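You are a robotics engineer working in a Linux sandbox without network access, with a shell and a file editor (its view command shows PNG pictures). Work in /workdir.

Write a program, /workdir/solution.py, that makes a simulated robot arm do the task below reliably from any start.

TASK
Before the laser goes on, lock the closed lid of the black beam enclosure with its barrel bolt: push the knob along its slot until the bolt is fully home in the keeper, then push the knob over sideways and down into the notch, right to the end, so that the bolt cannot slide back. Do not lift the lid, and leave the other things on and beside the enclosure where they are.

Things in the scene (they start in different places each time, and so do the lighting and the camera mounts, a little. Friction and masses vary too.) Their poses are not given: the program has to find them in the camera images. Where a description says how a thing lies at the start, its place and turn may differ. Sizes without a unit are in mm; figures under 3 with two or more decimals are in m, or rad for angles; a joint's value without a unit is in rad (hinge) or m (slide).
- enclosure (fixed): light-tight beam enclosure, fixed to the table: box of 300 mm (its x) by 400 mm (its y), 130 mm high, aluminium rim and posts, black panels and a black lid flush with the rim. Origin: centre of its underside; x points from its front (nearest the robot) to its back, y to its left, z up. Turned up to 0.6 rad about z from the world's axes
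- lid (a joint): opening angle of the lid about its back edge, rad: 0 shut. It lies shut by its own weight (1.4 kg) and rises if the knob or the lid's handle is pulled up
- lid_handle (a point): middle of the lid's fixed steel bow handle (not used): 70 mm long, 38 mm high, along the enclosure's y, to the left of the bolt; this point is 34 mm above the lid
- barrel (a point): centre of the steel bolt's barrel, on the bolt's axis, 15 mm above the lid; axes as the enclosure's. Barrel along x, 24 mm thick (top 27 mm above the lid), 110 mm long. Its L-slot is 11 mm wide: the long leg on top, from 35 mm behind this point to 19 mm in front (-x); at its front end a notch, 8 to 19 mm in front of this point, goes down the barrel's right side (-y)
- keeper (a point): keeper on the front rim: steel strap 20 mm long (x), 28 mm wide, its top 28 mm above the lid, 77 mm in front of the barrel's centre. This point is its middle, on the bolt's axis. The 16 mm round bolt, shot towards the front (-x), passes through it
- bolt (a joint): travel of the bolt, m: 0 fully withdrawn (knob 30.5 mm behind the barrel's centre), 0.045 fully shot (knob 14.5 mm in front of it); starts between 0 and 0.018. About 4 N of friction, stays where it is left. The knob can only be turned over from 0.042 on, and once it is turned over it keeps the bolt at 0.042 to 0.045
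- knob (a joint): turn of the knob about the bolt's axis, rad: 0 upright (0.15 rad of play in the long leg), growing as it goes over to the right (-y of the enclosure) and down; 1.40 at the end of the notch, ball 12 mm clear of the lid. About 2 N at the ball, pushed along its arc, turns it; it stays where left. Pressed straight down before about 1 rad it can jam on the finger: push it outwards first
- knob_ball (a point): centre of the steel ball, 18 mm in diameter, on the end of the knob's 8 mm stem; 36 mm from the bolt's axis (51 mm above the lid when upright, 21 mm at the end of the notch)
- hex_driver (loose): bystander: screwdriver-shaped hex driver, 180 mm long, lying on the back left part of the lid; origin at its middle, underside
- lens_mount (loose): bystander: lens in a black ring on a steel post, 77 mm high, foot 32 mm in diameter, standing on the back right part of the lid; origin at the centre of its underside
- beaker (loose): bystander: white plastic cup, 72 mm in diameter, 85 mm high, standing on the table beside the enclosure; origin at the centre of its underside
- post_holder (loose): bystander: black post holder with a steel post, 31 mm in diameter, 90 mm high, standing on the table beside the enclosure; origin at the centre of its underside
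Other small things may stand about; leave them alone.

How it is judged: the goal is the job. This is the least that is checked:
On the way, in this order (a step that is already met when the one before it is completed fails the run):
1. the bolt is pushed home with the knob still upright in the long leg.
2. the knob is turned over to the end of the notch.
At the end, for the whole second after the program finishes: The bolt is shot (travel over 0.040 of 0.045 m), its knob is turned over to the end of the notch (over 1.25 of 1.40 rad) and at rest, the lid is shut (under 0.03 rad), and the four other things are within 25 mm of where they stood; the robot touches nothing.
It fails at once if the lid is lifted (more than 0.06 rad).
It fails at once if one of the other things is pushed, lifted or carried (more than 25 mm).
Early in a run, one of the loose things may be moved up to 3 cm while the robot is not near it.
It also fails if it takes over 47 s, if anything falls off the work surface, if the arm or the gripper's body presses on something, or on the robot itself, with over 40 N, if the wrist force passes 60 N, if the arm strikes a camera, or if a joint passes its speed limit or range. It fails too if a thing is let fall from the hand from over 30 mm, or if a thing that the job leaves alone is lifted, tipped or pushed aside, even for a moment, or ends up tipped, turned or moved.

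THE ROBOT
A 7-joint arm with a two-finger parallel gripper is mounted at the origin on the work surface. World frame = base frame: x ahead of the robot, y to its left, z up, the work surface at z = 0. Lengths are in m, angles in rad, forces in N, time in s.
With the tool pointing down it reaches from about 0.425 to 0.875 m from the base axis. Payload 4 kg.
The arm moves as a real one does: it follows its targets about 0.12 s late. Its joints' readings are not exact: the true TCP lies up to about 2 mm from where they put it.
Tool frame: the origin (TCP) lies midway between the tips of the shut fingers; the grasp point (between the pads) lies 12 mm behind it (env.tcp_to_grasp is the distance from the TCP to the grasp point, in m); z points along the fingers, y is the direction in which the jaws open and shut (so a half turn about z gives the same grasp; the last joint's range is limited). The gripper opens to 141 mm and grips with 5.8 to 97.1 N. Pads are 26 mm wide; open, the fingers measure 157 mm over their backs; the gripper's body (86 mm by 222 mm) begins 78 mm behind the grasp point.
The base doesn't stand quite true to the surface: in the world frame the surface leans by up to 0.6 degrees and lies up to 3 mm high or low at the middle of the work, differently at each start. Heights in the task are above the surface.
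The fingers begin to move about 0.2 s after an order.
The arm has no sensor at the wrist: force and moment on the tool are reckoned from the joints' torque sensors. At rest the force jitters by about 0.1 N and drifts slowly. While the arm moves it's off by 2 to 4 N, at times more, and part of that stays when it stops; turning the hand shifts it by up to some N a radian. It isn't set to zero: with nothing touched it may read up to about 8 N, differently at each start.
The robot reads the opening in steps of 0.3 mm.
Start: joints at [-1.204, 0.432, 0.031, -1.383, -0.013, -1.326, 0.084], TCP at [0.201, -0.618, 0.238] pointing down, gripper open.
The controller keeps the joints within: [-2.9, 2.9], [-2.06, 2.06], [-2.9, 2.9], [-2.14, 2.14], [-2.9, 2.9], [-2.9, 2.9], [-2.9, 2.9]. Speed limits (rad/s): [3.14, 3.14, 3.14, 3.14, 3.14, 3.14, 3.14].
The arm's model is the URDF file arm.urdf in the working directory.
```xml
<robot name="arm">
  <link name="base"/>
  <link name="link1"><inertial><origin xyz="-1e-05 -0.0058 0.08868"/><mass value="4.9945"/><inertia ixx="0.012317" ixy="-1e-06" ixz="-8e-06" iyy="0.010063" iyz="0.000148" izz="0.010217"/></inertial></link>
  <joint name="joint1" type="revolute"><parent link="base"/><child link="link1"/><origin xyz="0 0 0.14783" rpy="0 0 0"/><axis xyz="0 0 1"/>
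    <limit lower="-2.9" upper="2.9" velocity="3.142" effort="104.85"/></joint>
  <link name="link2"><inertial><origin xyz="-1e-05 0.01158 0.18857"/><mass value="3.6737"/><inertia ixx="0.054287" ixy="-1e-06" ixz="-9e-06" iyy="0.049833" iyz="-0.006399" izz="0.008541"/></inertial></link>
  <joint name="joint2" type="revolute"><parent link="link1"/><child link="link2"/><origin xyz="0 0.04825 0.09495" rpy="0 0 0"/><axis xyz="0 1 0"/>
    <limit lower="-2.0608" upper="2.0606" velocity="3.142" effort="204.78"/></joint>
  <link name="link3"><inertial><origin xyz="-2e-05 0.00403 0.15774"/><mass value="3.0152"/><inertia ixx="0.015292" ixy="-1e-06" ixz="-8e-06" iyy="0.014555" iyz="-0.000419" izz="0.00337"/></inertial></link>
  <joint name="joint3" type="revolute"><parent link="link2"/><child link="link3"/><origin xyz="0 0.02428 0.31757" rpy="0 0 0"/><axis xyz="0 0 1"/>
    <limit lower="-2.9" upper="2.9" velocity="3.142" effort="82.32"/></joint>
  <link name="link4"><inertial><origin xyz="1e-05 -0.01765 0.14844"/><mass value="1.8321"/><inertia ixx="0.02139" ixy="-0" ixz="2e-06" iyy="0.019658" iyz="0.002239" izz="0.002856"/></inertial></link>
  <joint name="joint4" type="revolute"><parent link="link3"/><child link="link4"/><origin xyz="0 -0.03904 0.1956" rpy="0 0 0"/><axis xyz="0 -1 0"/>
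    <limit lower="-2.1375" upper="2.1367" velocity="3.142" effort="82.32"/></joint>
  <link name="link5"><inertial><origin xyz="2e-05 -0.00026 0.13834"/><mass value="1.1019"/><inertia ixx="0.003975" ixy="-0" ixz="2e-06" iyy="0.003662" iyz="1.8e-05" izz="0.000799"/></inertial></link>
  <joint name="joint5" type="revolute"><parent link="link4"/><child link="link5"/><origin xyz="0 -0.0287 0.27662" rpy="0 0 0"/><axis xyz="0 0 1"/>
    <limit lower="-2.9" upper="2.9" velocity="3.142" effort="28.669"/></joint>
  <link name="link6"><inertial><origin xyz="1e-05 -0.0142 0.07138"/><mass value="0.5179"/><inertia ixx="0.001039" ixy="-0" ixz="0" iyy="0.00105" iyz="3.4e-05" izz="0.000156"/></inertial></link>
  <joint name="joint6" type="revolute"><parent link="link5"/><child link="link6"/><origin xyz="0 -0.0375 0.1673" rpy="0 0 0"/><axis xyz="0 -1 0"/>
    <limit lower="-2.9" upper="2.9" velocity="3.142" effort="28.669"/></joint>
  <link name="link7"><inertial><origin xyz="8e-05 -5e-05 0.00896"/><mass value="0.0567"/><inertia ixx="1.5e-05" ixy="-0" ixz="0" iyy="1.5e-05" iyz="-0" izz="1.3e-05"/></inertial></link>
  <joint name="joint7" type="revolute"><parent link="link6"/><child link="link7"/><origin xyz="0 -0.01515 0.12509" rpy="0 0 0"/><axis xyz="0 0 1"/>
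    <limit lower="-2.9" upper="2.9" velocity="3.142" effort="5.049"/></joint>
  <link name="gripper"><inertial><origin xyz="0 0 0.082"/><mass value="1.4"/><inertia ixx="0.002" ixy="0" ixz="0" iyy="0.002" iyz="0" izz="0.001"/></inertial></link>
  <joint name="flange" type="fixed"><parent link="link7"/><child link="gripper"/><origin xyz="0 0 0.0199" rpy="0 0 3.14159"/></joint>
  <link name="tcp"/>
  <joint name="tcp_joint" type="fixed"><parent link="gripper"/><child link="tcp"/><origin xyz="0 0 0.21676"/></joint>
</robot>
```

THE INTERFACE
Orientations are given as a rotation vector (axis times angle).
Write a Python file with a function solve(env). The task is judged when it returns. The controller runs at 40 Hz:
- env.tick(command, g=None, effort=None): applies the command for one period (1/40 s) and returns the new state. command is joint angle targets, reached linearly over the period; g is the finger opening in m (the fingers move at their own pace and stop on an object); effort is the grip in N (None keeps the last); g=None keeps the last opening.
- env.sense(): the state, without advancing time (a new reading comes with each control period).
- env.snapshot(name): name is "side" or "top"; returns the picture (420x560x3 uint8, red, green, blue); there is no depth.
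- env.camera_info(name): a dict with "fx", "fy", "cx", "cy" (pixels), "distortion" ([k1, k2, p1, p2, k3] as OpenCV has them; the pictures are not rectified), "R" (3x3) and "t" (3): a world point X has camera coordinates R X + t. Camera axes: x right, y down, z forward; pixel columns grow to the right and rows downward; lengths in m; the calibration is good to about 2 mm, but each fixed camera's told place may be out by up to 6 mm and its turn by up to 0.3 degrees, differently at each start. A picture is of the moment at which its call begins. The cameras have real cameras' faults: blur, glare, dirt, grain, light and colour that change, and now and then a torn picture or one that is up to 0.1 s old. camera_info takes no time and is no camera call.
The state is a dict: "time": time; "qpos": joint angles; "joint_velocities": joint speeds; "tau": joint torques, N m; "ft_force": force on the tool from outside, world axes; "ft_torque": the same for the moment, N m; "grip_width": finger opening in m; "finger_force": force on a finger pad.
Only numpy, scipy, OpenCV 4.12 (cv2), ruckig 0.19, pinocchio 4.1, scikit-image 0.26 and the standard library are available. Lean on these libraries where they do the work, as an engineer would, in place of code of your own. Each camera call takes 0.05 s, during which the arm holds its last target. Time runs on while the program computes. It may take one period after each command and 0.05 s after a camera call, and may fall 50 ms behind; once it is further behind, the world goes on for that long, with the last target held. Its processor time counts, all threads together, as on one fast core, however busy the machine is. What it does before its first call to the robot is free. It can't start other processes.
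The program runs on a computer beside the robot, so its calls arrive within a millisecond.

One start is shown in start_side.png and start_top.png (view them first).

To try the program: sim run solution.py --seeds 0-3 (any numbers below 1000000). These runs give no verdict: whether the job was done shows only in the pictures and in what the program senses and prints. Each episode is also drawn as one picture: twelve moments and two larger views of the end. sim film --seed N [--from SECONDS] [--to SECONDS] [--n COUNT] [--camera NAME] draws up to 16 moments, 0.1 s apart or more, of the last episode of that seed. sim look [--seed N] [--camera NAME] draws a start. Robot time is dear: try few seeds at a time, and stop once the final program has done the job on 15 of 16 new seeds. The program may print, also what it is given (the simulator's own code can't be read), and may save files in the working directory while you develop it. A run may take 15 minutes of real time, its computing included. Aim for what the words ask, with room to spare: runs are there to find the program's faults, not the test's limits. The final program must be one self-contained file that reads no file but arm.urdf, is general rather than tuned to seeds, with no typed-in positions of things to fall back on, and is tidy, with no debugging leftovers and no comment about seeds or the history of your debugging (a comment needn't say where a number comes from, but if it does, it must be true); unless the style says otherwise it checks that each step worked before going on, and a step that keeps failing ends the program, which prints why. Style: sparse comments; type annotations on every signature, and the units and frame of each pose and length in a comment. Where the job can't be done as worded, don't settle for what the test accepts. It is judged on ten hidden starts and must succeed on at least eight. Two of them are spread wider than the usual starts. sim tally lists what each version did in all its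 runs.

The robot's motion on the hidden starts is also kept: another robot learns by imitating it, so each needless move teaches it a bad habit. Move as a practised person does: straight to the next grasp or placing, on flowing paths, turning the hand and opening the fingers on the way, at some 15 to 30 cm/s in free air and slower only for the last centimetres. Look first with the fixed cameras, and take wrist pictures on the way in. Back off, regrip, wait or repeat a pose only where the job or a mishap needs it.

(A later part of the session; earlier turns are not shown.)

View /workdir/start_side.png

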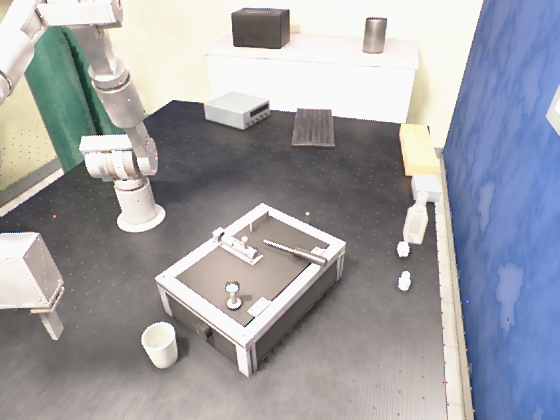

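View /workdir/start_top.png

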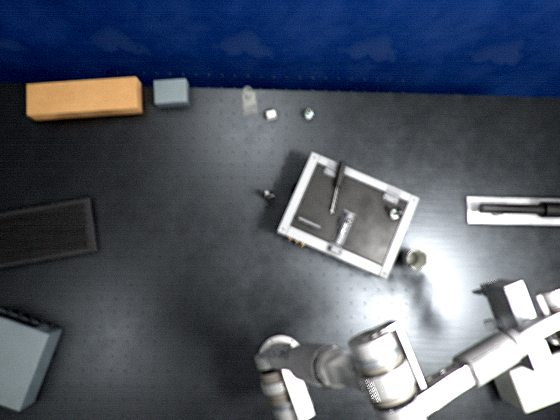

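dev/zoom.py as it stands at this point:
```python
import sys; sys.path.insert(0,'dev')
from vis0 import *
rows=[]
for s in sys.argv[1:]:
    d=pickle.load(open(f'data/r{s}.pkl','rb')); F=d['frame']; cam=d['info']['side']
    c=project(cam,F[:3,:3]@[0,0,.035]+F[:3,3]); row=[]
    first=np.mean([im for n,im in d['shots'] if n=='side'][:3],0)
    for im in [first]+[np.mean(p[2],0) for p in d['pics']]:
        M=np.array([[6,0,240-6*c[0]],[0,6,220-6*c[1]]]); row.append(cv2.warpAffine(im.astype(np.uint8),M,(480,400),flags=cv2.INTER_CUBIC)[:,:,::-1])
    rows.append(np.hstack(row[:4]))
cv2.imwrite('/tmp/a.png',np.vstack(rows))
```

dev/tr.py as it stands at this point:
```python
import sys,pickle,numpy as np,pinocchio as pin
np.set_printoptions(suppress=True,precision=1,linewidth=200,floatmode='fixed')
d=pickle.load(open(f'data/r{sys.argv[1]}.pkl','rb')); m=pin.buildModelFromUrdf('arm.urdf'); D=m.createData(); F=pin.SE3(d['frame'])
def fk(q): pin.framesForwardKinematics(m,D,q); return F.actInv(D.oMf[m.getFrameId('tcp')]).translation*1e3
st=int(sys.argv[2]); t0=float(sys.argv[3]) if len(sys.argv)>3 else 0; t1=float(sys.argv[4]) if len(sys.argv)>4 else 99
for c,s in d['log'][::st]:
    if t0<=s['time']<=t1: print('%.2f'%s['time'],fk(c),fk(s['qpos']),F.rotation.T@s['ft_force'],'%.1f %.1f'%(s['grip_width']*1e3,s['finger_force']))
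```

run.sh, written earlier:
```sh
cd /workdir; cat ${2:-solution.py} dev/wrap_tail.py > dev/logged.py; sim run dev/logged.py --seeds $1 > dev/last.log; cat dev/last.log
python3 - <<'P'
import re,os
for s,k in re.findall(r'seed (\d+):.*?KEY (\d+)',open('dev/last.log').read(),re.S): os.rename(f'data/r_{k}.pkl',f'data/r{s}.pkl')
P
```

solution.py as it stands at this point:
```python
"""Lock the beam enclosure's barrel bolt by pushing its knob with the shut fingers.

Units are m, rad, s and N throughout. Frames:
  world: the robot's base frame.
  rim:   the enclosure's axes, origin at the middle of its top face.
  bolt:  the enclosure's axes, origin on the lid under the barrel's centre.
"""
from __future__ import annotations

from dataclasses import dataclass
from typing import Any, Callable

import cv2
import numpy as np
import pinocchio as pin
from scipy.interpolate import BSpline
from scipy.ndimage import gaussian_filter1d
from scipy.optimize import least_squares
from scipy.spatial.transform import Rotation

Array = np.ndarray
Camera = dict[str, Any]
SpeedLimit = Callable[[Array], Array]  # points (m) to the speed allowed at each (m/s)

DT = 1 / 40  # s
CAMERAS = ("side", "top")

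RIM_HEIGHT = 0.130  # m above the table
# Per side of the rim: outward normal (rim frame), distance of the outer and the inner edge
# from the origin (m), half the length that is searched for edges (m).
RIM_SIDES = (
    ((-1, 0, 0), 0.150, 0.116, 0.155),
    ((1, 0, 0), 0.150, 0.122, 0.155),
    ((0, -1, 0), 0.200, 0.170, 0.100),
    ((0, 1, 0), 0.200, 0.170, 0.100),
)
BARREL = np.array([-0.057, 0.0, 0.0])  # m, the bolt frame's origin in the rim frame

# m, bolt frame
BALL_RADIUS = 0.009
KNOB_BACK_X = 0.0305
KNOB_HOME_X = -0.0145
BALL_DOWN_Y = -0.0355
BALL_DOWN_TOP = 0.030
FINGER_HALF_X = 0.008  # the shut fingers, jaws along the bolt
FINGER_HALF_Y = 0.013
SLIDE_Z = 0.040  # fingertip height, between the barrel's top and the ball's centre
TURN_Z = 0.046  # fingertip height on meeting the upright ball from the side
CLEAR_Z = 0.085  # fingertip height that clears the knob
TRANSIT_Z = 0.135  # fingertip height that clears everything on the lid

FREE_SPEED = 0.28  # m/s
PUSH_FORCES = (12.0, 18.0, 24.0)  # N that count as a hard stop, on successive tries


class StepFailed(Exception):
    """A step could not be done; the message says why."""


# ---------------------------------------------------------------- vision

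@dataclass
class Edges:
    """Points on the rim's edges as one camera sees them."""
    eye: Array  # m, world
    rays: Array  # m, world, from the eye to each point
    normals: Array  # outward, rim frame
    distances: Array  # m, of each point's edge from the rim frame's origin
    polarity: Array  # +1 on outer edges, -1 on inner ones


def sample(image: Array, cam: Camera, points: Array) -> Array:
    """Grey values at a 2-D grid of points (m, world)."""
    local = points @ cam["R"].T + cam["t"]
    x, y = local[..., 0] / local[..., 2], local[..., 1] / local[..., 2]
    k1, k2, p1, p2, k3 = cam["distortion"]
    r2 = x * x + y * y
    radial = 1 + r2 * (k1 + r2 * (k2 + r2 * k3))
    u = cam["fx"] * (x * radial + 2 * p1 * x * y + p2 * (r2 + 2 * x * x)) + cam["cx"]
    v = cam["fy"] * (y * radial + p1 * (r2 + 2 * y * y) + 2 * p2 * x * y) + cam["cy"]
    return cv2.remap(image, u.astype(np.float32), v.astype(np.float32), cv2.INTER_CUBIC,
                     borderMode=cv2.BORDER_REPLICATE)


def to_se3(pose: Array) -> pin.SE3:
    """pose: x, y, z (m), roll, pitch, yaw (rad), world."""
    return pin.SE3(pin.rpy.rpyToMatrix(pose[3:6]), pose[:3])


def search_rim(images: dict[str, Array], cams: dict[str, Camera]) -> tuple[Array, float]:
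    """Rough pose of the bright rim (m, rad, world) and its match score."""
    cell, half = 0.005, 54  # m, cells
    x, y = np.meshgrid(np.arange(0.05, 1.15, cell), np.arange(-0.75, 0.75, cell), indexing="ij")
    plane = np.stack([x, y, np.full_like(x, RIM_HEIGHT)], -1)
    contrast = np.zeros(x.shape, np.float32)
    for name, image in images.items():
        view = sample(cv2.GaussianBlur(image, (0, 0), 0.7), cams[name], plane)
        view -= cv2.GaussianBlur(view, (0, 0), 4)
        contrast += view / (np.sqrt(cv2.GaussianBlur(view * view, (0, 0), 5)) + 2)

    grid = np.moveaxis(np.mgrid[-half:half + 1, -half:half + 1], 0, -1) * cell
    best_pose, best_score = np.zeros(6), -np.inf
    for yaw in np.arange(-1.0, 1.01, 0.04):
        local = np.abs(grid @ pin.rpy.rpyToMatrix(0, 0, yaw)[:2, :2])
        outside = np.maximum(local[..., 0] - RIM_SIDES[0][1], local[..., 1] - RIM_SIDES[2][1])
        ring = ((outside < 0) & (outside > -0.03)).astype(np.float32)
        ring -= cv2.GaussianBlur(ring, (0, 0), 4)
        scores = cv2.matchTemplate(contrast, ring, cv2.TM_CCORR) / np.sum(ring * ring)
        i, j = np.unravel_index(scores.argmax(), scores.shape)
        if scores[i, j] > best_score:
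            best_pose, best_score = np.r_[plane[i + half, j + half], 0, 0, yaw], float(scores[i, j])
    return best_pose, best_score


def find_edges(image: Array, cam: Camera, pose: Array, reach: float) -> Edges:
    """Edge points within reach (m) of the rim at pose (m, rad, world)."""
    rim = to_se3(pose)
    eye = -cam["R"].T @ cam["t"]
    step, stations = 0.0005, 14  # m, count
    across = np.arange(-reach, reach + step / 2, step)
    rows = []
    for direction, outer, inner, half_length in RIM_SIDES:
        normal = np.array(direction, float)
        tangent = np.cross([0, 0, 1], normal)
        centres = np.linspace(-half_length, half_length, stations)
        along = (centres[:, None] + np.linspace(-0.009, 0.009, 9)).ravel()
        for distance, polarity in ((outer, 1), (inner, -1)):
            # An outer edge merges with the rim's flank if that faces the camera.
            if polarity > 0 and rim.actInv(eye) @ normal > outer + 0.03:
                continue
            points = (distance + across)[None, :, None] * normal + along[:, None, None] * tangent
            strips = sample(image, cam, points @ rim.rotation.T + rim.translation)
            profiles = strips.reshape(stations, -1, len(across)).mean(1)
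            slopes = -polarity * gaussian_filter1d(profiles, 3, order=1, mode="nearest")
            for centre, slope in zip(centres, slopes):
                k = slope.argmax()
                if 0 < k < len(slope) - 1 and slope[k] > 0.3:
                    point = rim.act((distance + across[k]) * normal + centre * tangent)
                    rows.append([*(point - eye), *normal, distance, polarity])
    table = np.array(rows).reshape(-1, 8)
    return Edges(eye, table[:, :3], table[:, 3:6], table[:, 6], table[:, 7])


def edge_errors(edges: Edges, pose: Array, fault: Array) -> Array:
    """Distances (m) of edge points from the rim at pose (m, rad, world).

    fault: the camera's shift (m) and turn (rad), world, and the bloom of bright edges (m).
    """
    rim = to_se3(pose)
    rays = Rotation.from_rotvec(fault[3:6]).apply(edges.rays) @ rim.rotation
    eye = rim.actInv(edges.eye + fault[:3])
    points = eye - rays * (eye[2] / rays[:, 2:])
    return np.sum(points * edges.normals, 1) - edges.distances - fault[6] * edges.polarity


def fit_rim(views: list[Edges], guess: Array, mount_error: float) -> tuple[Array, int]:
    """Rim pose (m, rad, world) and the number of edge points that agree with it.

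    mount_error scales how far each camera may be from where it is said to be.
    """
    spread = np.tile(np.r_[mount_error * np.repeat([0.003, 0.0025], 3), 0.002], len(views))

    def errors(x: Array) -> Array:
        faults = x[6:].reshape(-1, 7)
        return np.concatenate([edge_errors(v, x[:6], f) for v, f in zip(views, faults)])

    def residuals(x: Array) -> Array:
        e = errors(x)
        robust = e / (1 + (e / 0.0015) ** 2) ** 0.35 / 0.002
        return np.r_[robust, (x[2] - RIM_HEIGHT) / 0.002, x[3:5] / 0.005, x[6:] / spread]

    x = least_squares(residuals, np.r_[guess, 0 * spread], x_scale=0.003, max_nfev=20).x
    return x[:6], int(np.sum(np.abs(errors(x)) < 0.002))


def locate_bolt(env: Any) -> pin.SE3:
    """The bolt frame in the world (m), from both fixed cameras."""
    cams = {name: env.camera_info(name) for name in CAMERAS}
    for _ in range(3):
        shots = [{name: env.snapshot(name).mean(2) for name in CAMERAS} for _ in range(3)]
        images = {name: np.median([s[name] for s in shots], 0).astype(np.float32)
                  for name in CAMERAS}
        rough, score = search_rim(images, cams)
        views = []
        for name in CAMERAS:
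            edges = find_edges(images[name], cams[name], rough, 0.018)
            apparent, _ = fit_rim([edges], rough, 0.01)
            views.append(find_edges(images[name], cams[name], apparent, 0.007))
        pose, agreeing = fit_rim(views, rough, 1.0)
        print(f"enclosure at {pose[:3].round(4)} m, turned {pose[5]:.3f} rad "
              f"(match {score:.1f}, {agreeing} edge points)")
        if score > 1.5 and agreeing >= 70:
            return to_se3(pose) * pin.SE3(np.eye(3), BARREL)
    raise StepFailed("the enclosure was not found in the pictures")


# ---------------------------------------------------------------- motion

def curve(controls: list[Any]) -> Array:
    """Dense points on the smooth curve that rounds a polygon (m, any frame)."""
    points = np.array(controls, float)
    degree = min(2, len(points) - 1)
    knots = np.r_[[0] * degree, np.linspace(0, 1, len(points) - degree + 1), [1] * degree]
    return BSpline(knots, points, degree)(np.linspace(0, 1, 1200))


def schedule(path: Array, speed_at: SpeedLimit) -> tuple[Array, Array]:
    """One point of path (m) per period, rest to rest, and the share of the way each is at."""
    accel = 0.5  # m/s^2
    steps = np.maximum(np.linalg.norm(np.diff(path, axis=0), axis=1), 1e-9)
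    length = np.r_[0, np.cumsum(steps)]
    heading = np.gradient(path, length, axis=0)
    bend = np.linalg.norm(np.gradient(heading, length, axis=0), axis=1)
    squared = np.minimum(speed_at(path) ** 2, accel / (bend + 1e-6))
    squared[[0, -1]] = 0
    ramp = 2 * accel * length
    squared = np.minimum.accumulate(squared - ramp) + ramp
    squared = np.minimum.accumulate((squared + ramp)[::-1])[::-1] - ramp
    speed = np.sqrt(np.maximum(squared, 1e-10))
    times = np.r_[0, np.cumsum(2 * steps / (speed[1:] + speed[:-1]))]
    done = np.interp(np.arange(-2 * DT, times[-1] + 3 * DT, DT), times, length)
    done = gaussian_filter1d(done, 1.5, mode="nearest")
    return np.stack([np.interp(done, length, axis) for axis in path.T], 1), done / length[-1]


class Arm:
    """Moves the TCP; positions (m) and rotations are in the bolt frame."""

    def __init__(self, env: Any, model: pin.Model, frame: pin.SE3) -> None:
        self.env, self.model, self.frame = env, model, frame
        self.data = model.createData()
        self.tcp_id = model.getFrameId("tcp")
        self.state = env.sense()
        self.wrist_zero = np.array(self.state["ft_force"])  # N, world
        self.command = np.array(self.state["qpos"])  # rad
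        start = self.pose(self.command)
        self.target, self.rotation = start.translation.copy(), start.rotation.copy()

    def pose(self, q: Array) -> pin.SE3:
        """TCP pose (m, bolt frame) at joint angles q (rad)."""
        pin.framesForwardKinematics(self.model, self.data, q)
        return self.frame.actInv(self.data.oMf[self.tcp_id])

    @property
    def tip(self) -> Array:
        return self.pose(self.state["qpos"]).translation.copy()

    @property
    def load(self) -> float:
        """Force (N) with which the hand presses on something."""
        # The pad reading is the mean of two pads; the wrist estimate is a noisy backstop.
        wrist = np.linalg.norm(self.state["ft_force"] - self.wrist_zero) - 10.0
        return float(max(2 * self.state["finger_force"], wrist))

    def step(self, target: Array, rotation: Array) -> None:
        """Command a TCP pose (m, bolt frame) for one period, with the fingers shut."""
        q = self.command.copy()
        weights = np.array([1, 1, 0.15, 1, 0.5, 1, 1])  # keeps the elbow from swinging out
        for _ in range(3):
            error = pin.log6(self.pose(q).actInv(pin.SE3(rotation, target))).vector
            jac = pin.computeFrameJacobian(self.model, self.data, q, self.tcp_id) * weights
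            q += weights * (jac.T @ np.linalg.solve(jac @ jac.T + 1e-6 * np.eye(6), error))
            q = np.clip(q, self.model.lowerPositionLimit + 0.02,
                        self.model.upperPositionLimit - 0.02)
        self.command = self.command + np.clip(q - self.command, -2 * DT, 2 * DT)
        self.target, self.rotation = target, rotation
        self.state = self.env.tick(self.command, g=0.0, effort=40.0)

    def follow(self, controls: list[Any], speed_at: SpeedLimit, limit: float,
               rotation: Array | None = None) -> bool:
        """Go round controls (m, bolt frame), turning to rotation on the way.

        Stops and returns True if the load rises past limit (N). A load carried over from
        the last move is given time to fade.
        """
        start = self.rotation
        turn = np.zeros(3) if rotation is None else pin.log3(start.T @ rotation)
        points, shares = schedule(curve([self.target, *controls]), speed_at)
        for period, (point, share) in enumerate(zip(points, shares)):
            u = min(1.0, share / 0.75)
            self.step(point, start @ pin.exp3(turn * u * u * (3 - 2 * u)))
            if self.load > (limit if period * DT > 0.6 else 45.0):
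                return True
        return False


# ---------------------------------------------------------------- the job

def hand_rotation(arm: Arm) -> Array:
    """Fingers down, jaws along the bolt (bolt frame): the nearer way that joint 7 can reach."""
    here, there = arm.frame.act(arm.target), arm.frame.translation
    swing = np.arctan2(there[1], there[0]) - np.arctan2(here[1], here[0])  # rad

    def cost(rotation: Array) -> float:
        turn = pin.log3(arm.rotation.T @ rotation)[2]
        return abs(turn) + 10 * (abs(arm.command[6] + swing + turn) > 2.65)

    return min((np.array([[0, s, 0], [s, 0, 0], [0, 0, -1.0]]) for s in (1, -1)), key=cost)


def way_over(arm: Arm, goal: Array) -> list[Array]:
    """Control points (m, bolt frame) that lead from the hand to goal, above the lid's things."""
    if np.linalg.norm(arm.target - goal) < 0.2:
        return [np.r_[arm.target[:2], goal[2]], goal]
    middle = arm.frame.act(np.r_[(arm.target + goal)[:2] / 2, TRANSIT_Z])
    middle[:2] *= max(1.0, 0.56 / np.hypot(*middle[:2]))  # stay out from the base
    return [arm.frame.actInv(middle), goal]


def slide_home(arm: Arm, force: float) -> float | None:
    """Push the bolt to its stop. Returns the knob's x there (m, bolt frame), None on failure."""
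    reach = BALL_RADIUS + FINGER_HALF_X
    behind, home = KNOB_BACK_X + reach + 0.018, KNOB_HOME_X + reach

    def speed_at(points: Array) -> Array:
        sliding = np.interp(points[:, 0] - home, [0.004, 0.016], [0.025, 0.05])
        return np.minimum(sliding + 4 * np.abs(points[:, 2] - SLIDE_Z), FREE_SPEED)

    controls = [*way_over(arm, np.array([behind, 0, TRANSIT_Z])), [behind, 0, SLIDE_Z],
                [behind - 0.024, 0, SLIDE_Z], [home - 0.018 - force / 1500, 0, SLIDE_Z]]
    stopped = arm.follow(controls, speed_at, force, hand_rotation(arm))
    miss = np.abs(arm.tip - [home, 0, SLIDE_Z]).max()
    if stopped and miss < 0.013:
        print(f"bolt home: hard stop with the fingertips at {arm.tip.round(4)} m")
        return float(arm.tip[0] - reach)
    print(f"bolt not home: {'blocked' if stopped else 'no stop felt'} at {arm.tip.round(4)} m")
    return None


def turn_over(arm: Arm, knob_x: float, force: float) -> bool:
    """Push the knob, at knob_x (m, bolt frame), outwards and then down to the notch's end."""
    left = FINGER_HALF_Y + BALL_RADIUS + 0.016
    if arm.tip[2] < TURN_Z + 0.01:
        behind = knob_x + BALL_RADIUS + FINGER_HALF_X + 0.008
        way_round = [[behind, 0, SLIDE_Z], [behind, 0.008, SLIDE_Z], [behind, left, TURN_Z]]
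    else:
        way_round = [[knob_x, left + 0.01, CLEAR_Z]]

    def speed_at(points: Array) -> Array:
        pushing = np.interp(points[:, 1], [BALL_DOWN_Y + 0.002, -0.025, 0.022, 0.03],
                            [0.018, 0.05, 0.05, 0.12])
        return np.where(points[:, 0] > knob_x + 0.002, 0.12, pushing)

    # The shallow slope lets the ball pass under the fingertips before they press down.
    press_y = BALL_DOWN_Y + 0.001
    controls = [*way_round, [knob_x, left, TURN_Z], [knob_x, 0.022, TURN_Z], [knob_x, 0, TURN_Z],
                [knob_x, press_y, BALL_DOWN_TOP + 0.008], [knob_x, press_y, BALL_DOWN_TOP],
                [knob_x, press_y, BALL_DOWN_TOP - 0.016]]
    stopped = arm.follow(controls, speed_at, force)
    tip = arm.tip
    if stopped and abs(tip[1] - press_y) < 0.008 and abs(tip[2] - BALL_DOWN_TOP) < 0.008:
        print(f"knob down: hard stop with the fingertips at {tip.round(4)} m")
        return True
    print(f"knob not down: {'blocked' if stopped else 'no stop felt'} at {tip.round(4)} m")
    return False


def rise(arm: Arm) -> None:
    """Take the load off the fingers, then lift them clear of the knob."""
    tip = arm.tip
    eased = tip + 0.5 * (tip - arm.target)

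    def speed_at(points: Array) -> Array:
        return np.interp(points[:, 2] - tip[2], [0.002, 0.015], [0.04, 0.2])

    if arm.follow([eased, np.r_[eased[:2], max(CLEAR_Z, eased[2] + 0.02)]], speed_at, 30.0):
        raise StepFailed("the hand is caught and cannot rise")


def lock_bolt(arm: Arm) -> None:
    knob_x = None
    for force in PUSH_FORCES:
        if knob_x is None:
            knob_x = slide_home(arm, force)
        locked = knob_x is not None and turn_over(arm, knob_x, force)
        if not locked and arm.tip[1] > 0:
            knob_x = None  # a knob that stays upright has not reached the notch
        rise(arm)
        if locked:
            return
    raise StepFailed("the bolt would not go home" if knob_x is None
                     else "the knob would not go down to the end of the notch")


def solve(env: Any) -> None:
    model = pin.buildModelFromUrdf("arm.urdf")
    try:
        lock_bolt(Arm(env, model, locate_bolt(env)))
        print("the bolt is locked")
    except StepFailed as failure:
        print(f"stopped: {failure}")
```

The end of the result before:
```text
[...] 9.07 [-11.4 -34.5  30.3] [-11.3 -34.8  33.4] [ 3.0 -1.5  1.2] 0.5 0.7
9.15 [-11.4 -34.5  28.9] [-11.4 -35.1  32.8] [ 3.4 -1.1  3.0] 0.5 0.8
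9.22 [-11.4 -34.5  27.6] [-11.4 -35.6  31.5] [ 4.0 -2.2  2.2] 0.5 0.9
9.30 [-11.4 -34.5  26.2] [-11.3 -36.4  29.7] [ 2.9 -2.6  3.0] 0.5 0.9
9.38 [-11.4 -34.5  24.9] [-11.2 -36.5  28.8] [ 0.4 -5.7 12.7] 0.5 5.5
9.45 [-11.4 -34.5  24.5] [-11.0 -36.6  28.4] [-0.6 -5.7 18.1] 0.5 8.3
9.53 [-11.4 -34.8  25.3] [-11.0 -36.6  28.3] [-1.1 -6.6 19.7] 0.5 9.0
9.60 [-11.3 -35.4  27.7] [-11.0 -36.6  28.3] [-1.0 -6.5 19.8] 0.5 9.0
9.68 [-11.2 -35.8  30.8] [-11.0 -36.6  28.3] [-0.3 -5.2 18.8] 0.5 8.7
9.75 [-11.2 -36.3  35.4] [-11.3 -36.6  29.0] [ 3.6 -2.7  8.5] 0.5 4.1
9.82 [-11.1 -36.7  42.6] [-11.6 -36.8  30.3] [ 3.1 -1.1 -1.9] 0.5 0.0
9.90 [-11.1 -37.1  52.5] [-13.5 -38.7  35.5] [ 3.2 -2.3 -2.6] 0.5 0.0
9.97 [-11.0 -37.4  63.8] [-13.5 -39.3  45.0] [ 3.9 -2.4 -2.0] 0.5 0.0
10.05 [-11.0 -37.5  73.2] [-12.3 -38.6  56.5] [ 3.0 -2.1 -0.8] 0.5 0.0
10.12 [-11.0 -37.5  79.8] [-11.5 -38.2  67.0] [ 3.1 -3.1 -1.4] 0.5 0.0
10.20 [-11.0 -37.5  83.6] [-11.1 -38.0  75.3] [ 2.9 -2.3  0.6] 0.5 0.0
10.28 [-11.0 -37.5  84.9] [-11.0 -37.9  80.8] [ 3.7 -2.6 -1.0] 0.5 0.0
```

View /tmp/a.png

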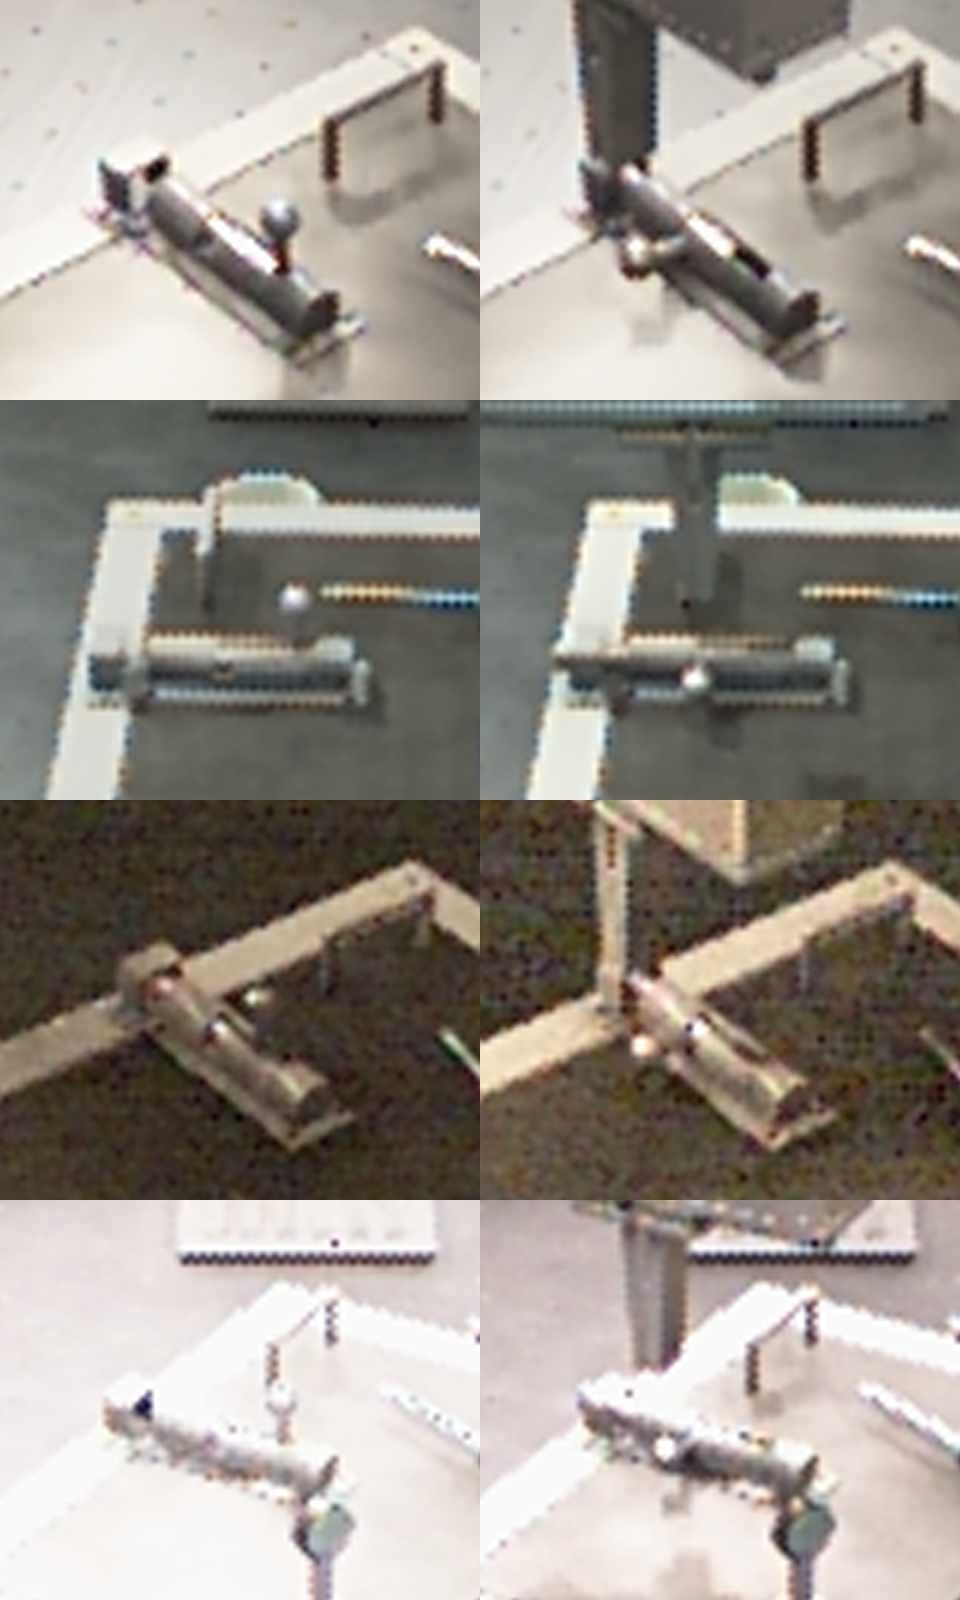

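```bash
cd /workdir; python3 - <<'E'
s=open('solution.py').read()
def r(a,b):
    global s
    assert a in s,a
    s=s.replace(a,b)
r("[-0.057, 0.0, 0.0]","[-0.055, 0.0, 0.0]")
r("FINGER_HALF_X = 0.008 ","FINGER_HALF_X = 0.0085 ")
r("SLIDE_Z = 0.040","SLIDE_Z = 0.042")
r("sliding + 4 * np.abs(points[:, 2] - SLIDE_Z)","sliding + 4 * np.maximum(points[:, 2] - SLIDE_Z, 0)")
r('''    controls = [*way_over(arm, np.array([behind, 0, TRANSIT_Z])), [behind, 0, SLIDE_Z],
                [behind - 0.024, 0, SLIDE_Z], [home - 0.018 - force / 1500, 0, SLIDE_Z]]
''','''    # Leaning left and down keeps the knob out of the notch and the lid shut as the arm flexes.
    beyond = [home - 0.016 - force / ARM_STIFFNESS, 0.004, SLIDE_Z - 0.005]
    controls = [*way_over(arm, np.array([behind, 0, TRANSIT_Z])), [behind, 0, SLIDE_Z],
                [behind - 0.024, 0, SLIDE_Z], beyond]
''')
r("FREE_SPEED = 0.28  # m/s\n","FREE_SPEED = 0.28  # m/s\nARM_STIFFNESS = 1500.0  # N/m at the fingertips, sideways, roughly\n")
r('''        way_round = [[behind, 0, SLIDE_Z], [behind, 0.008, SLIDE_Z], [behind, left, TURN_Z]]
''','''        _, y, z = arm.target
        way_round = [[behind, y, z], [behind, y + 0.008, z], [behind, left, TURN_Z]]
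''')
r("BALL_RADIUS + 0.016\n","BALL_RADIUS + 0.018\n")
r('''    if arm.follow([eased, np.r_[eased[:2], max(CLEAR_Z, eased[2] + 0.02)]], speed_at, 30.0):
''','''    top = np.r_[eased[:2], max(CLEAR_Z, eased[2] + 0.02)]
    if arm.follow([eased, eased + [0, 0, 0.004], top], speed_at, 30.0):
''')
open('solution.py','w').write(s)
E
mk(){ cat solution.py > dev/var.py; echo "$1" >> dev/var.py; }
F='grep -v -e KEY -e drawn -e printed -e ^1.run'
mk "BARREL=BARREL+[0.006,0.008,0.004]"; bash dev/run.sh 2 dev/var.py | $F
mk "BARREL=BARREL+[-0.006,-0.008,-0.004]"; bash dev/run.sh 6 dev/var.py | $F
mk "BARREL=BARREL+[0,0.008,-0.004]"; bash dev/run.sh 7 dev/var.py | $F
mk "BARREL=BARREL+[0,-0.008,0.004]"; bash dev/run.sh 9 dev/var.py | $F
mk "
_f=Arm.follow; _n=[0]
def _follow(a,c,s,l,r=None):
    _n[0]+=1
    if _n[0]==1:
        c[-1]=[0.008,0.002,0.04]; _f(a,c,s,l,r)
        for _ in range(8): a.step(a.target,a.rotation)
        return True
    return _f(a,c,s,l,r)
Arm.follow=_follow"; bash dev/run.sh 8 dev/var.py | $F
python3 dev/zoom.py 2 6 7 9 8; python3 dev/tr.py 8 4 4.5
```

View /tmp/a.png

```text
seed 2: ran (11.95 s, 0.1 s of it while the program computed)
  peaks (forces smoothed over 0.04 s; joint_speed as a share of its limit): {'wrist_N': 19.72, 'joint_speed': 0.34}
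    enclosure at [ 0.5829 -0.0927  0.1306] m, turned -0.506 rad (match 3.8, 168 edge points)
    bolt home: hard stop with the fingertips at [-0.0087  0.0005  0.0396] m
    knob down: hard stop with the fingertips at [-0.0252 -0.0395  0.0228] m
    the bolt is locked
seed 6: ran (19.4 s, 0.1 s of it while the program computed)
  peaks (forces smoothed over 0.04 s; joint_speed as a share of its limit): {'wrist_N': 16.05, 'joint_speed': 0.24}
    enclosure at [ 0.5767 -0.1485  0.1312] m, turned -0.014 rad (match 3.6, 156 edge points)
    bolt home: hard stop with the fingertips at [0.0105 0.0006 0.0404] m
    knob not down: blocked at [-0.0078  0.0007  0.0418] m
    bolt not home: no stop felt at [-0.0243  0.004   0.0371] m
    bolt not home: no stop felt at [-0.0284  0.004   0.0371] m
    stopped: the bolt would not go home
seed 7: ran (14.99 s, 0.12 s of it while the program computed)
  peaks (forces smoothed over 0.04 s; joint_speed as a share of its limit): {'wrist_N': 24.75, 'joint_speed': 0.23}
    enclosure at [0.5774 0.1245 0.1311] m, turned -0.007 rad (match 3.6, 173 edge points)
    bolt home: hard stop with the fingertips at [0.0067 0.0001 0.0405] m
    knob not down: blocked at [-0.0107 -0.0129  0.04  ] m
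    knob down: hard stop with the fingertips at [-0.0105 -0.0347  0.0331] m
    the bolt is locked
seed 9: ran (11.62 s, 0.1 s of it while the program computed)
  peaks (forces smoothed over 0.04 s; joint_speed as a share of its limit): {'wrist_N': 17.13, 'joint_speed': 0.16}
    enclosure at [ 0.6117 -0.076   0.1295] m, turned 0.566 rad (match 3.3, 181 edge points)
    bolt home: hard stop with the fingertips at [0.0028 0.0021 0.0411] m
    knob down: hard stop with the fingertips at [-0.0152 -0.0382  0.0239] m
    the bolt is locked
seed 8: ran (11.57 s, 0.1 s of it while the program computed)
  peaks (forces smoothed over 0.04 s; joint_speed as a share of its limit): {'wrist_N': 19.46, 'joint_speed': 0.17}
    enclosure at [0.5756 0.1504 0.1298] m, turned 0.399 rad (match 3.8, 162 edge points)
    bolt home: hard stop with the fingertips at [0.0084 0.0001 0.0408] m
    knob down: hard stop with the fingertips at [-0.0084 -0.0379  0.0279] m
    the bolt is locked
4.53 [59.2  0.0 44.9] [62.8  1.1 53.0] [0.2 0.5 2.6] 0.5 0.0
4.62 [54.7  0.0 42.0] [59.5  0.9 45.7] [ 0.4 -0.3  3.8] 0.5 0.0
4.72 [49.6  0.1 41.9] [54.6  0.5 40.1] [1.0 0.8 1.3] 0.5 0.0
4.83 [44.6  0.2 41.8] [49.7 -0.2 39.7] [1.3 0.5 1.4] 0.5 0.0
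4.92 [39.6  0.4 41.6] [46.9 -0.2 40.5] [ 6.1 -0.8 -0.0] 0.5 2.2
5.03 [34.7  0.6 41.4] [41.4 -0.1 40.9] [ 5.3 -1.7 -0.3] 0.5 2.1
5.12 [29.7  0.8 41.2] [35.9  0.0 41.2] [ 6.2 -1.1 -0.6] 0.5 2.1
5.22 [24.7  1.1 40.9] [30.6  0.0 41.2] [ 5.2 -0.9  0.6] 0.5 2.1
5.33 [19.7  1.3 40.7] [25.4  0.0 41.2] [ 4.9 -2.8 -0.1] 0.5 2.1
5.42 [15.1  1.6 40.4] [20.4  0.0 41.1] [ 6.0 -0.5  3.1] 0.5 2.2
5.53 [11.4  1.8 40.2] [15.9  0.0 41.1] [ 5.6 -0.5  1.8] 0.5 2.2
5.62 [ 8.6  2.0 40.0] [12.1  0.0 41.0] [ 4.8 -0.6  3.3] 0.5 2.2
5.72 [ 8.0  2.0 40.0] [ 9.4  0.1 41.0] [ 4.5 -1.8  4.4] 0.5 2.2
5.83 [ 8.0  2.0 40.0] [ 8.5  0.1 40.9] [ 5.0 -1.9  6.1] 0.5 2.2
5.92 [ 8.0  2.0 40.0] [ 8.4  0.1 40.8] [ 4.8 -1.8  6.8] 0.5 2.2
6.03 [ 8.5  2.0 40.0] [ 8.2  0.3 40.6] [ 4.5 -3.1  6.6] 0.5 2.2
6.12 [12.0  2.3 40.0] [ 8.2  0.7 40.6] [ 4.3 -4.7  6.4] 0.5 2.1
6.22 [16.1  4.7 40.0] [ 8.6  2.0 39.7] [ 0.6 -2.7  2.1] 0.5 0.0
6.33 [16.4 10.4 40.4] [10.6  5.2 39.0] [0.5 0.8 2.7] 0.5 0.0
6.42 [16.4 20.2 42.1] [14.4 10.7 39.8] [-0.1 -1.9  3.7] 0.5 0.0
6.53 [15.8 30.9 44.2] [15.1 19.8 40.2] [-0.7 -1.1  2.0] 0.5 0.0
6.62 [11.8 37.6 45.5] [15.3 29.9 41.9] [ 1.2 -0.8  1.4] 0.5 0.0
6.72 [ 4.1 40.0 46.0] [13.7 39.4 45.1] [ 2.3 -1.6  3.4] 0.5 0.0
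6.83 [-4.5 38.6 46.0] [ 5.3 42.2 46.0] [ 1.6 -0.3  1.9] 0.5 0.0
6.92 [-8.8 33.8 46.0] [-4.0 41.1 46.3] [0.8 1.2 2.0] 0.5 0.0
7.03 [-9.1 26.2 46.0] [-8.6 35.6 46.3] [0.4 2.6 1.7] 0.5 0.0
7.12 [-9.1 20.1 46.0] [-9.3 27.9 46.3] [-0.6  0.1  3.0] 0.5 0.0
7.22 [-9.1 15.0 46.0] [-9.6 22.5 46.3] [0.8 3.5 4.3] 0.5 1.2
7.33 [-9.1 10.0 46.0] [-9.6 16.8 46.3] [0.7 2.2 4.1] 0.5 1.0
7.42 [-9.1  5.1 45.7] [-9.6 11.7 46.0] [0.5 3.2 2.0] 0.5 1.3
7.53 [-9.1  0.1 45.2] [-9.6  6.8 45.5] [0.2 3.5 1.9] 0.5 1.3
7.62 [-9.1 -4.9 44.5] [-9.7  1.7 45.4] [0.1 3.6 3.9] 0.5 1.0
7.72 [-9.1 -9.8 43.6] [-9.8 -3.5 44.9] [0.4 3.7 3.1] 0.5 0.8
7.83 [ -9.1 -14.7  42.6] [-10.0  -9.4  44.1] [0.9 1.2 4.5] 0.5 0.6
7.92 [ -9.1 -19.5  41.4] [ -9.4 -14.8  43.0] [0.4 1.3 4.0] 0.5 0.5
8.03 [ -9.1 -24.3  40.1] [ -9.3 -19.5  41.7] [-0.3  0.7  3.8] 0.5 0.5
8.12 [ -9.1 -28.4  38.7] [ -9.3 -24.1  40.3] [-0.2  1.0  3.1] 0.5 0.5
8.22 [ -9.1 -31.3  37.4] [ -9.2 -28.2  38.9] [0.5 1.1 2.4] 0.5 0.5
8.32 [ -9.1 -33.2  36.2] [ -9.2 -31.1  37.6] [0.2 1.3 3.3] 0.5 0.5
8.43 [ -9.1 -34.3  34.8] [ -9.1 -33.0  36.6] [0.3 1.5 3.8] 0.5 0.5
8.53 [ -9.1 -34.5  33.0] [ -8.8 -34.3  35.6] [-1.7  1.8  4.9] 0.5 0.6
8.62 [ -9.1 -34.5  31.2] [ -8.2 -35.1  34.5] [-1.9 -0.5  5.6] 0.5 1.0
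8.72 [ -9.1 -34.5  29.4] [ -8.3 -36.1  32.5] [-0.0  0.9  5.3] 0.5 0.9
8.82 [ -9.1 -34.5  27.6] [ -8.5 -37.2  30.4] [0.4 1.3 5.2] 0.5 0.7
8.93 [ -9.1 -34.5  25.8] [ -8.6 -37.9  28.6] [0.7 2.4 8.5] 0.5 2.8
9.03 [ -9.1 -34.5  24.0] [ -8.4 -37.9  28.0] [-0.9 -0.0 15.4] 0.5 5.9
9.12 [ -9.1 -34.6  23.7] [ -8.3 -38.0  27.5] [-2.3 -0.1 21.4] 0.5 8.6
9.22 [ -8.8 -36.0  25.5] [ -8.3 -38.0  27.5] [-2.7  0.1 22.0] 0.5 8.7
9.32 [ -8.3 -38.2  28.7] [ -8.3 -38.0  27.6] [-2.9  0.4 20.2] 0.5 8.0
9.43 [ -8.0 -39.6  32.4] [ -8.4 -37.9  28.4] [-1.3  1.6 10.3] 0.5 3.5
9.53 [ -8.0 -39.6  38.4] [ -8.6 -37.7  29.5] [-0.6  2.4  1.4] 0.5 0.0
9.62 [ -8.0 -39.6  49.1] [ -9.2 -38.9  34.1] [-0.2  0.4  0.5] 0.5 0.0
9.72 [ -8.0 -39.6  63.5] [ -9.1 -40.2  45.6] [0.0 0.7 0.5] 0.5 0.0
9.82 [ -8.0 -39.6  75.5] [ -8.5 -41.4  60.5] [1.2 1.1 2.6] 0.5 0.0
9.93 [ -8.0 -39.6  82.6] [ -8.1 -42.0  73.4] [0.9 0.7 2.8] 0.5 0.0
10.03 [ -8.0 -39.6  84.9] [ -8.1 -41.8  81.2] [-1.1  0.2  2.7] 0.5 0.0
```

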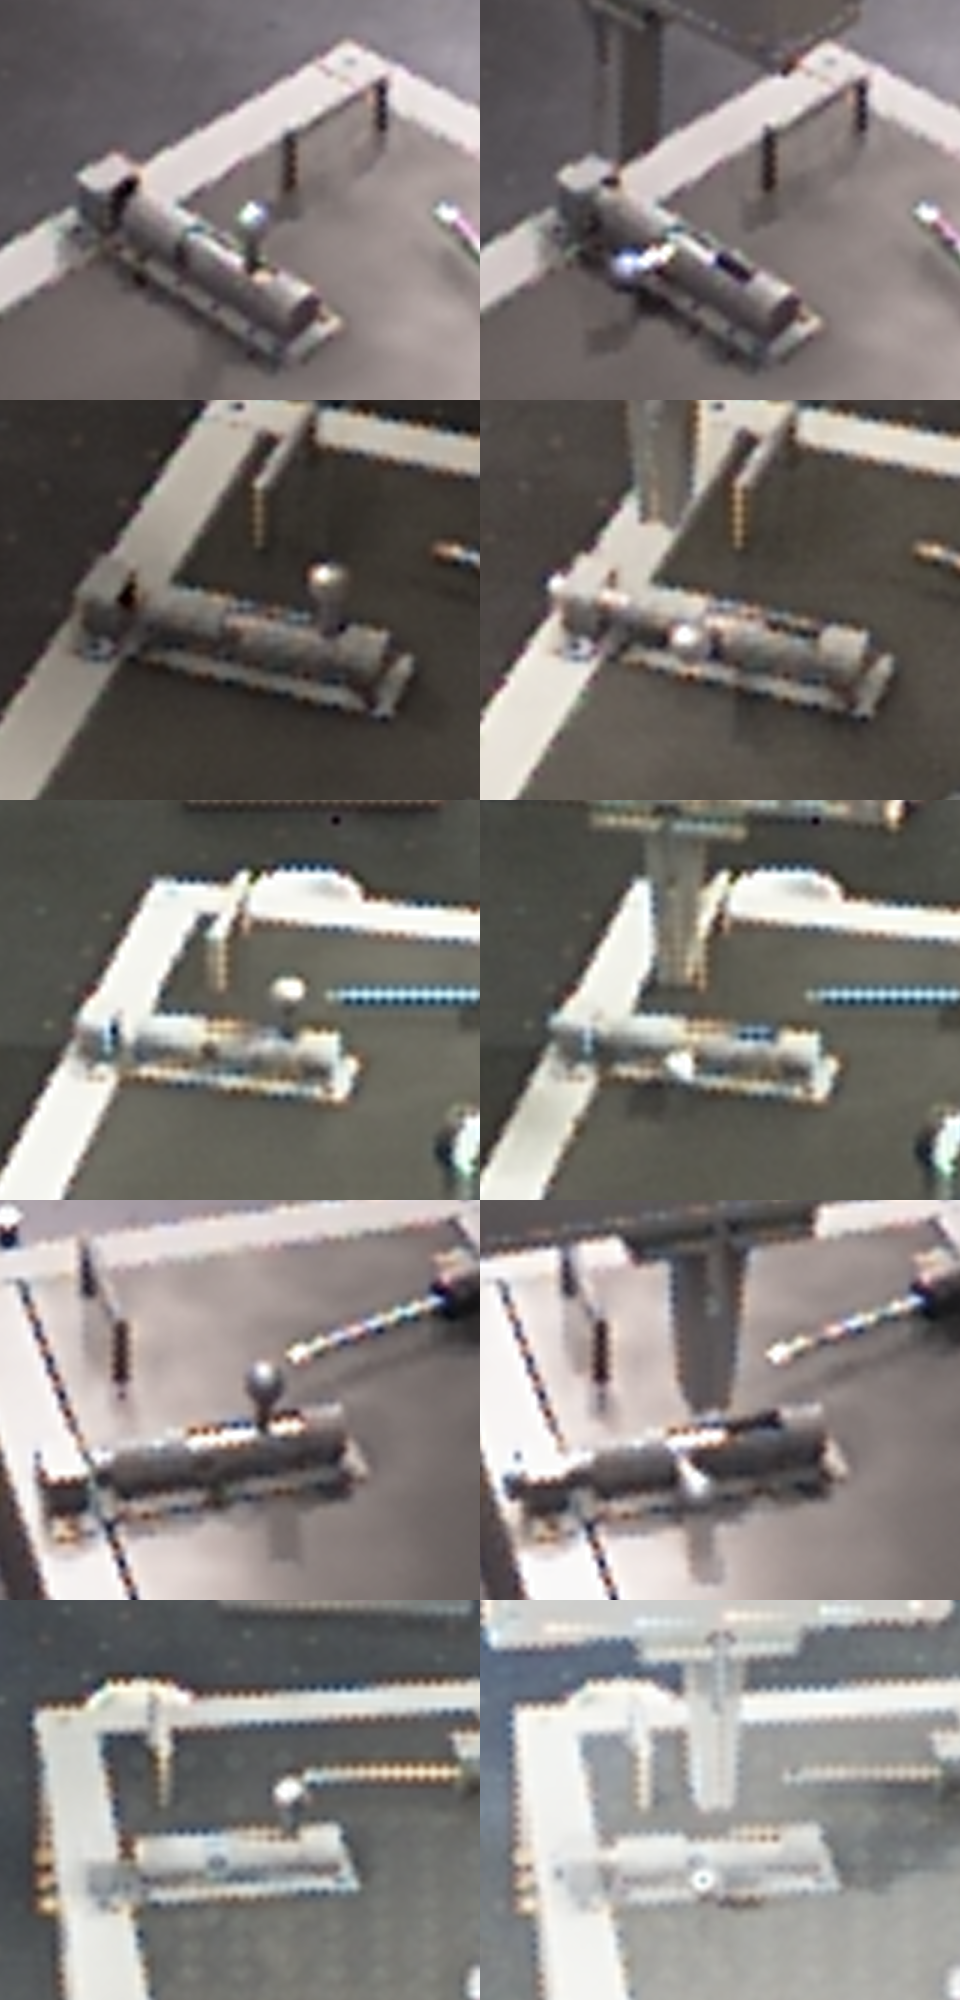

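```bash
cd /workdir; python3 dev/tr.py 6 2 6.6 8; cat > dev/turn.py <<'E'
import sys; sys.path.insert(0,'.')
import numpy as np, itertools, solution as S
np.set_printoptions(suppress=True,precision=1,linewidth=200)
def path(c,n=3000):
    p=S.curve(c); L=np.r_[0,np.cumsum(np.linalg.norm(np.diff(p,axis=0),axis=1))]; s=np.linspace(0,L[-1],n)
    return np.stack([np.interp(s,L,a) for a in p.T],1)
def sim(paths,cases):
    P=np.array(paths)[:,:,None,:]; ey,ez,mu=np.array(cases).T; sh=(len(paths),len(cases))
    y=P[:,0,:,0]+ey; z=P[:,0,:,1]+ez; th=np.zeros(sh); ft=np.zeros((2,)+sh); peak=np.zeros(sh); done=np.zeros(sh,bool); rel=np.zeros(sh); dy=dz=dth=0
    for i in range(P.shape[1]):
        uy,uz=-np.sin(th),np.cos(th); Fy=Fz=T=0
        for k in(0,1):
            if k==0: r=36+0*th; R=9
            else: r=np.clip((y-13)*uy+(z-15)*uz,10,30); R=4
            by,bz=r*uy,15+r*uz; cy=np.clip(by,y-13,y+13); cz=np.maximum(bz,z); d=np.hypot(by-cy,bz-cz)+1e-9; ny,nz=(by-cy)/d,(bz-cz)/d
            N=np.maximum(R-d,0)*20; ty,tz=-nz,ny
            slip=(dy+(cz-15)*dth)*ty+(dz-cy*dth)*tz
            ft[k]=np.clip(ft[k]+20*slip,-mu*N,mu*N); fy,fz=N*ny+ft[k]*ty,N*nz+ft[k]*tz
            Fy=Fy+fy;Fz=Fz+fz;T=T+cy*fz-(cz-15)*fy
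        F=np.hypot(Fy,Fz); peak=np.where(~done&(th<1.39),np.maximum(peak,F),peak); rel=np.where(done,rel,36*uy-y); done|=F>12
        dy=(2*(P[:,i,:,0]+ey-y)-Fy)/50*~done; dz=(4*(P[:,i,:,1]+ez-z)-Fz)/50*~done
        dth=np.sign(T)*np.maximum(abs(T)-85,0)/(50*36*36)*~done; dth=np.minimum(th+dth,1.4)-th
        y=y+dy;z=z+dz;th=th+dth
    return peak,th,rel,done
cases=list(itertools.product((-9,-4.5,0,4.5,9),(-5,-2.5,0,2.5,5),(.6,1.1,1.6)))
def mk(z0,y1,y2,z2,y3): return [[40,z0],[22+y1/2,z0],[y1,z0],[y2,z2],[y3,30],[y3,14]]
if __name__=='__main__':
    C=[(46,0,-34.5,38,-34.5)]+list(itertools.product((48,50,52,54),(10,3,-4,-11),(-27,-31,-35),(34,38,42),(-33,-35.5,-38)))
    peak,th,rel,done=sim([path(mk(*c)) for c in C],cases)
    bad=(th<1.39)|~done|(abs(rel)>13)
    for i in [0]+list(np.lexsort((peak.max(1),bad.sum(1)))[:20]): print(C[i],bad[i].sum(),peak[i].max().round(1),peak[i].mean().round(1),rel[i].min().round(1),rel[i].max().round(1),[tuple(cases[j]) for j in np.where(bad[i])[0]][:14])
E
time python3 dev/turn.py
```

```text
6.62 [-7.0 -0.5 45.1] [-7.7  6.8 44.9] [-0.3  8.4 -5.5] 0.5 2.6
6.67 [-7.0 -3.0 44.8] [-7.7  5.0 44.2] [-0.0 11.3 -7.8] 0.5 3.5
6.72 [-7.0 -5.4 44.4] [-7.7  3.5 43.4] [ 2.2 13.8 -8.5] 0.5 4.4
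6.78 [-7.0 -7.9 44.0] [-7.7  2.0 42.6] [ 1.1 14.8 -9.9] 0.5 5.3
6.83 [ -7.0 -10.3  43.5] [-7.8  0.7 41.8] [  1.9  16.1 -11.7] 0.5 6.2
6.88 [ -7.0 -10.3  43.5] [-8.1 -1.9 41.7] [ 0.3  9.6 -2.3] 0.5 2.2
6.92 [-7.0 -9.9 43.4] [-8.9 -6.8 43.2] [-1.4  5.6  2.1] 0.5 0.7
6.97 [-7.1 -8.7 43.3] [ -8.2 -10.2  43.9] [-0.6  4.7  0.5] 0.5 0.4
7.03 [-7.3 -7.0 43.0] [ -7.6 -12.4  44.0] [-2.0  4.8  2.5] 0.5 0.4
7.08 [-7.4 -5.0 42.7] [ -7.6 -13.4  44.0] [-2.2  3.6  0.5] 0.5 0.4
7.12 [-7.5 -3.0 42.5] [ -7.3 -12.5  44.1] [-2.0  2.5  1.2] 0.5 0.0
7.17 [-7.7 -1.0 42.3] [ -6.6 -10.2  43.7] [-1.1  1.3  1.8] 0.5 0.2
7.22 [-7.8  0.9 42.1] [-6.2 -7.2 43.0] [-0.8  3.7  0.8] 0.5 0.0
7.28 [-8.0  2.9 42.1] [-6.4 -4.2 42.0] [-0.6  3.5  0.8] 0.5 0.0
7.33 [-8.1  4.8 42.1] [-6.9 -1.3 41.5] [-1.1  3.6  1.0] 0.5 0.0
7.38 [-8.2  6.1 42.6] [-7.2  1.4 41.4] [-0.5  2.1 -0.1] 0.5 0.0
7.42 [-8.2  6.2 44.0] [-7.3  4.0 41.6] [ 0.5  3.8 -0.0] 0.5 0.0
7.47 [-8.2  6.2 46.3] [-7.4  6.5 42.4] [-1.0  3.2  0.0] 0.5 0.0
7.53 [-8.2  6.2 49.8] [-7.3  7.5 43.5] [0.2 3.4 0.1] 0.5 0.0
7.58 [-8.2  6.2 54.6] [-8.5  7.0 45.0] [-0.2  2.7 -0.7] 0.5 0.0
7.62 [-8.2  6.2 60.4] [-10.6   6.9  47.9] [0.5 3.6 0.1] 0.5 0.0
7.67 [-8.2  6.2 66.9] [-11.8   6.7  52.5] [-0.9  5.1 -1.9] 0.5 0.0
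7.72 [-8.2  6.2 72.9] [-11.1   6.1  58.4] [-0.5  4.2 -0.4] 0.5 0.0
7.78 [-8.2  6.2 77.7] [-10.3   5.7  64.9] [-0.7  3.3 -0.9] 0.5 0.0
7.83 [-8.2  6.2 81.2] [-9.6  5.4 71.0] [-0.5  4.8  0.2] 0.5 0.0
7.88 [-8.2  6.2 83.5] [-9.1  5.4 76.0] [-1.3  4.5  1.1] 0.5 0.0
7.92 [-8.2  6.2 84.6] [-8.8  5.5 79.9] [-0.5  2.8  1.4] 0.5 0.0
7.97 [-8.2  6.2 85.0] [-8.6  5.7 82.5] [-1.5  4.3  1.2] 0.5 0.0
(46, 0, -34.5, 38, -34.5) 32 12.0 10.2 -21.8 12.0 [(-9, -5, 0.6), (-9, -5, 1.1), (-9, -5, 1.6), (-9, -2.5, 1.1), (-9, -2.5, 1.6), (-9, 0, 1.6), (-4.5, -5, 0.6), (-4.5, -5, 1.1), (-4.5, -5, 1.6), (-4.5, -2.5, 1.1), (-4.5, -2.5, 1.6), (-4.5, 0, 1.6), (0, -5, 0.6), (0, -5, 1.1)]
(54, -4, -27, 42, -38) 0 8.3 5.5 -12.8 12.5 []
(54, -4, -31, 38, -38) 0 10.3 5.9 -12.4 12.4 []
(52, -11, -31, 38, -38) 0 10.8 5.8 -12.5 12.4 []
(52, -11, -35, 34, -38) 0 10.8 5.9 -13.0 12.8 []
(52, -4, -31, 42, -35.5) 0 11.1 7.3 -12.5 12.7 []
(54, -4, -35, 38, -35.5) 0 11.3 7.0 -11.2 13.0 []
(54, 3, -31, 42, -35.5) 0 11.6 7.4 -12.5 12.6 []
(54, -4, -31, 42, -35.5) 0 11.7 6.9 -12.5 12.8 []
(52, -11, -35, 34, -35.5) 1 10.8 6.3 -14.0 11.2 [(9, -5, 1.6)]
(52, -11, -27, 42, -38) 1 10.9 5.7 -13.1 12.0 [(9, -5, 1.6)]
(52, -4, -27, 42, -38) 1 11.4 5.9 -13.2 12.0 [(9, -5, 1.6)]
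(52, -11, -35, 38, -35.5) 1 11.7 7.4 -11.2 13.2 [(-9, 5, 1.1)]
(54, -4, -35, 34, -35.5) 1 11.8 6.6 -14.4 11.1 [(9, -5, 1.6)]
(54, -4, -35, 34, -38) 1 11.9 6.3 -13.4 12.8 [(9, -5, 1.6)]
(52, -4, -35, 38, -35.5) 1 12.0 7.4 -19.6 12.9 [(9, -5, 1.6)]
(52, -4, -31, 38, -38) 1 12.0 6.2 -19.3 12.4 [(9, -5, 1.6)]
(54, -4, -31, 42, -38) 2 8.2 6.0 -11.1 13.6 [(-9, 5, 1.1), (-9, 5, 1.6)]
(52, -4, -31, 42, -38) 2 10.7 6.5 -11.1 13.6 [(-9, 5, 1.1), (-9, 5, 1.6)]
(52, -11, -35, 34, -33) 2 10.8 7.1 -15.1 10.3 [(9, -5, 1.1), (9, -5, 1.6)]
(52, -11, -31, 38, -35.5) 2 10.8 6.1 -14.9 10.6 [(9, -5, 1.1), (9, -5, 1.6)]

real	0m10.405s
user	0m10.903s
sys	0m0.072s
```

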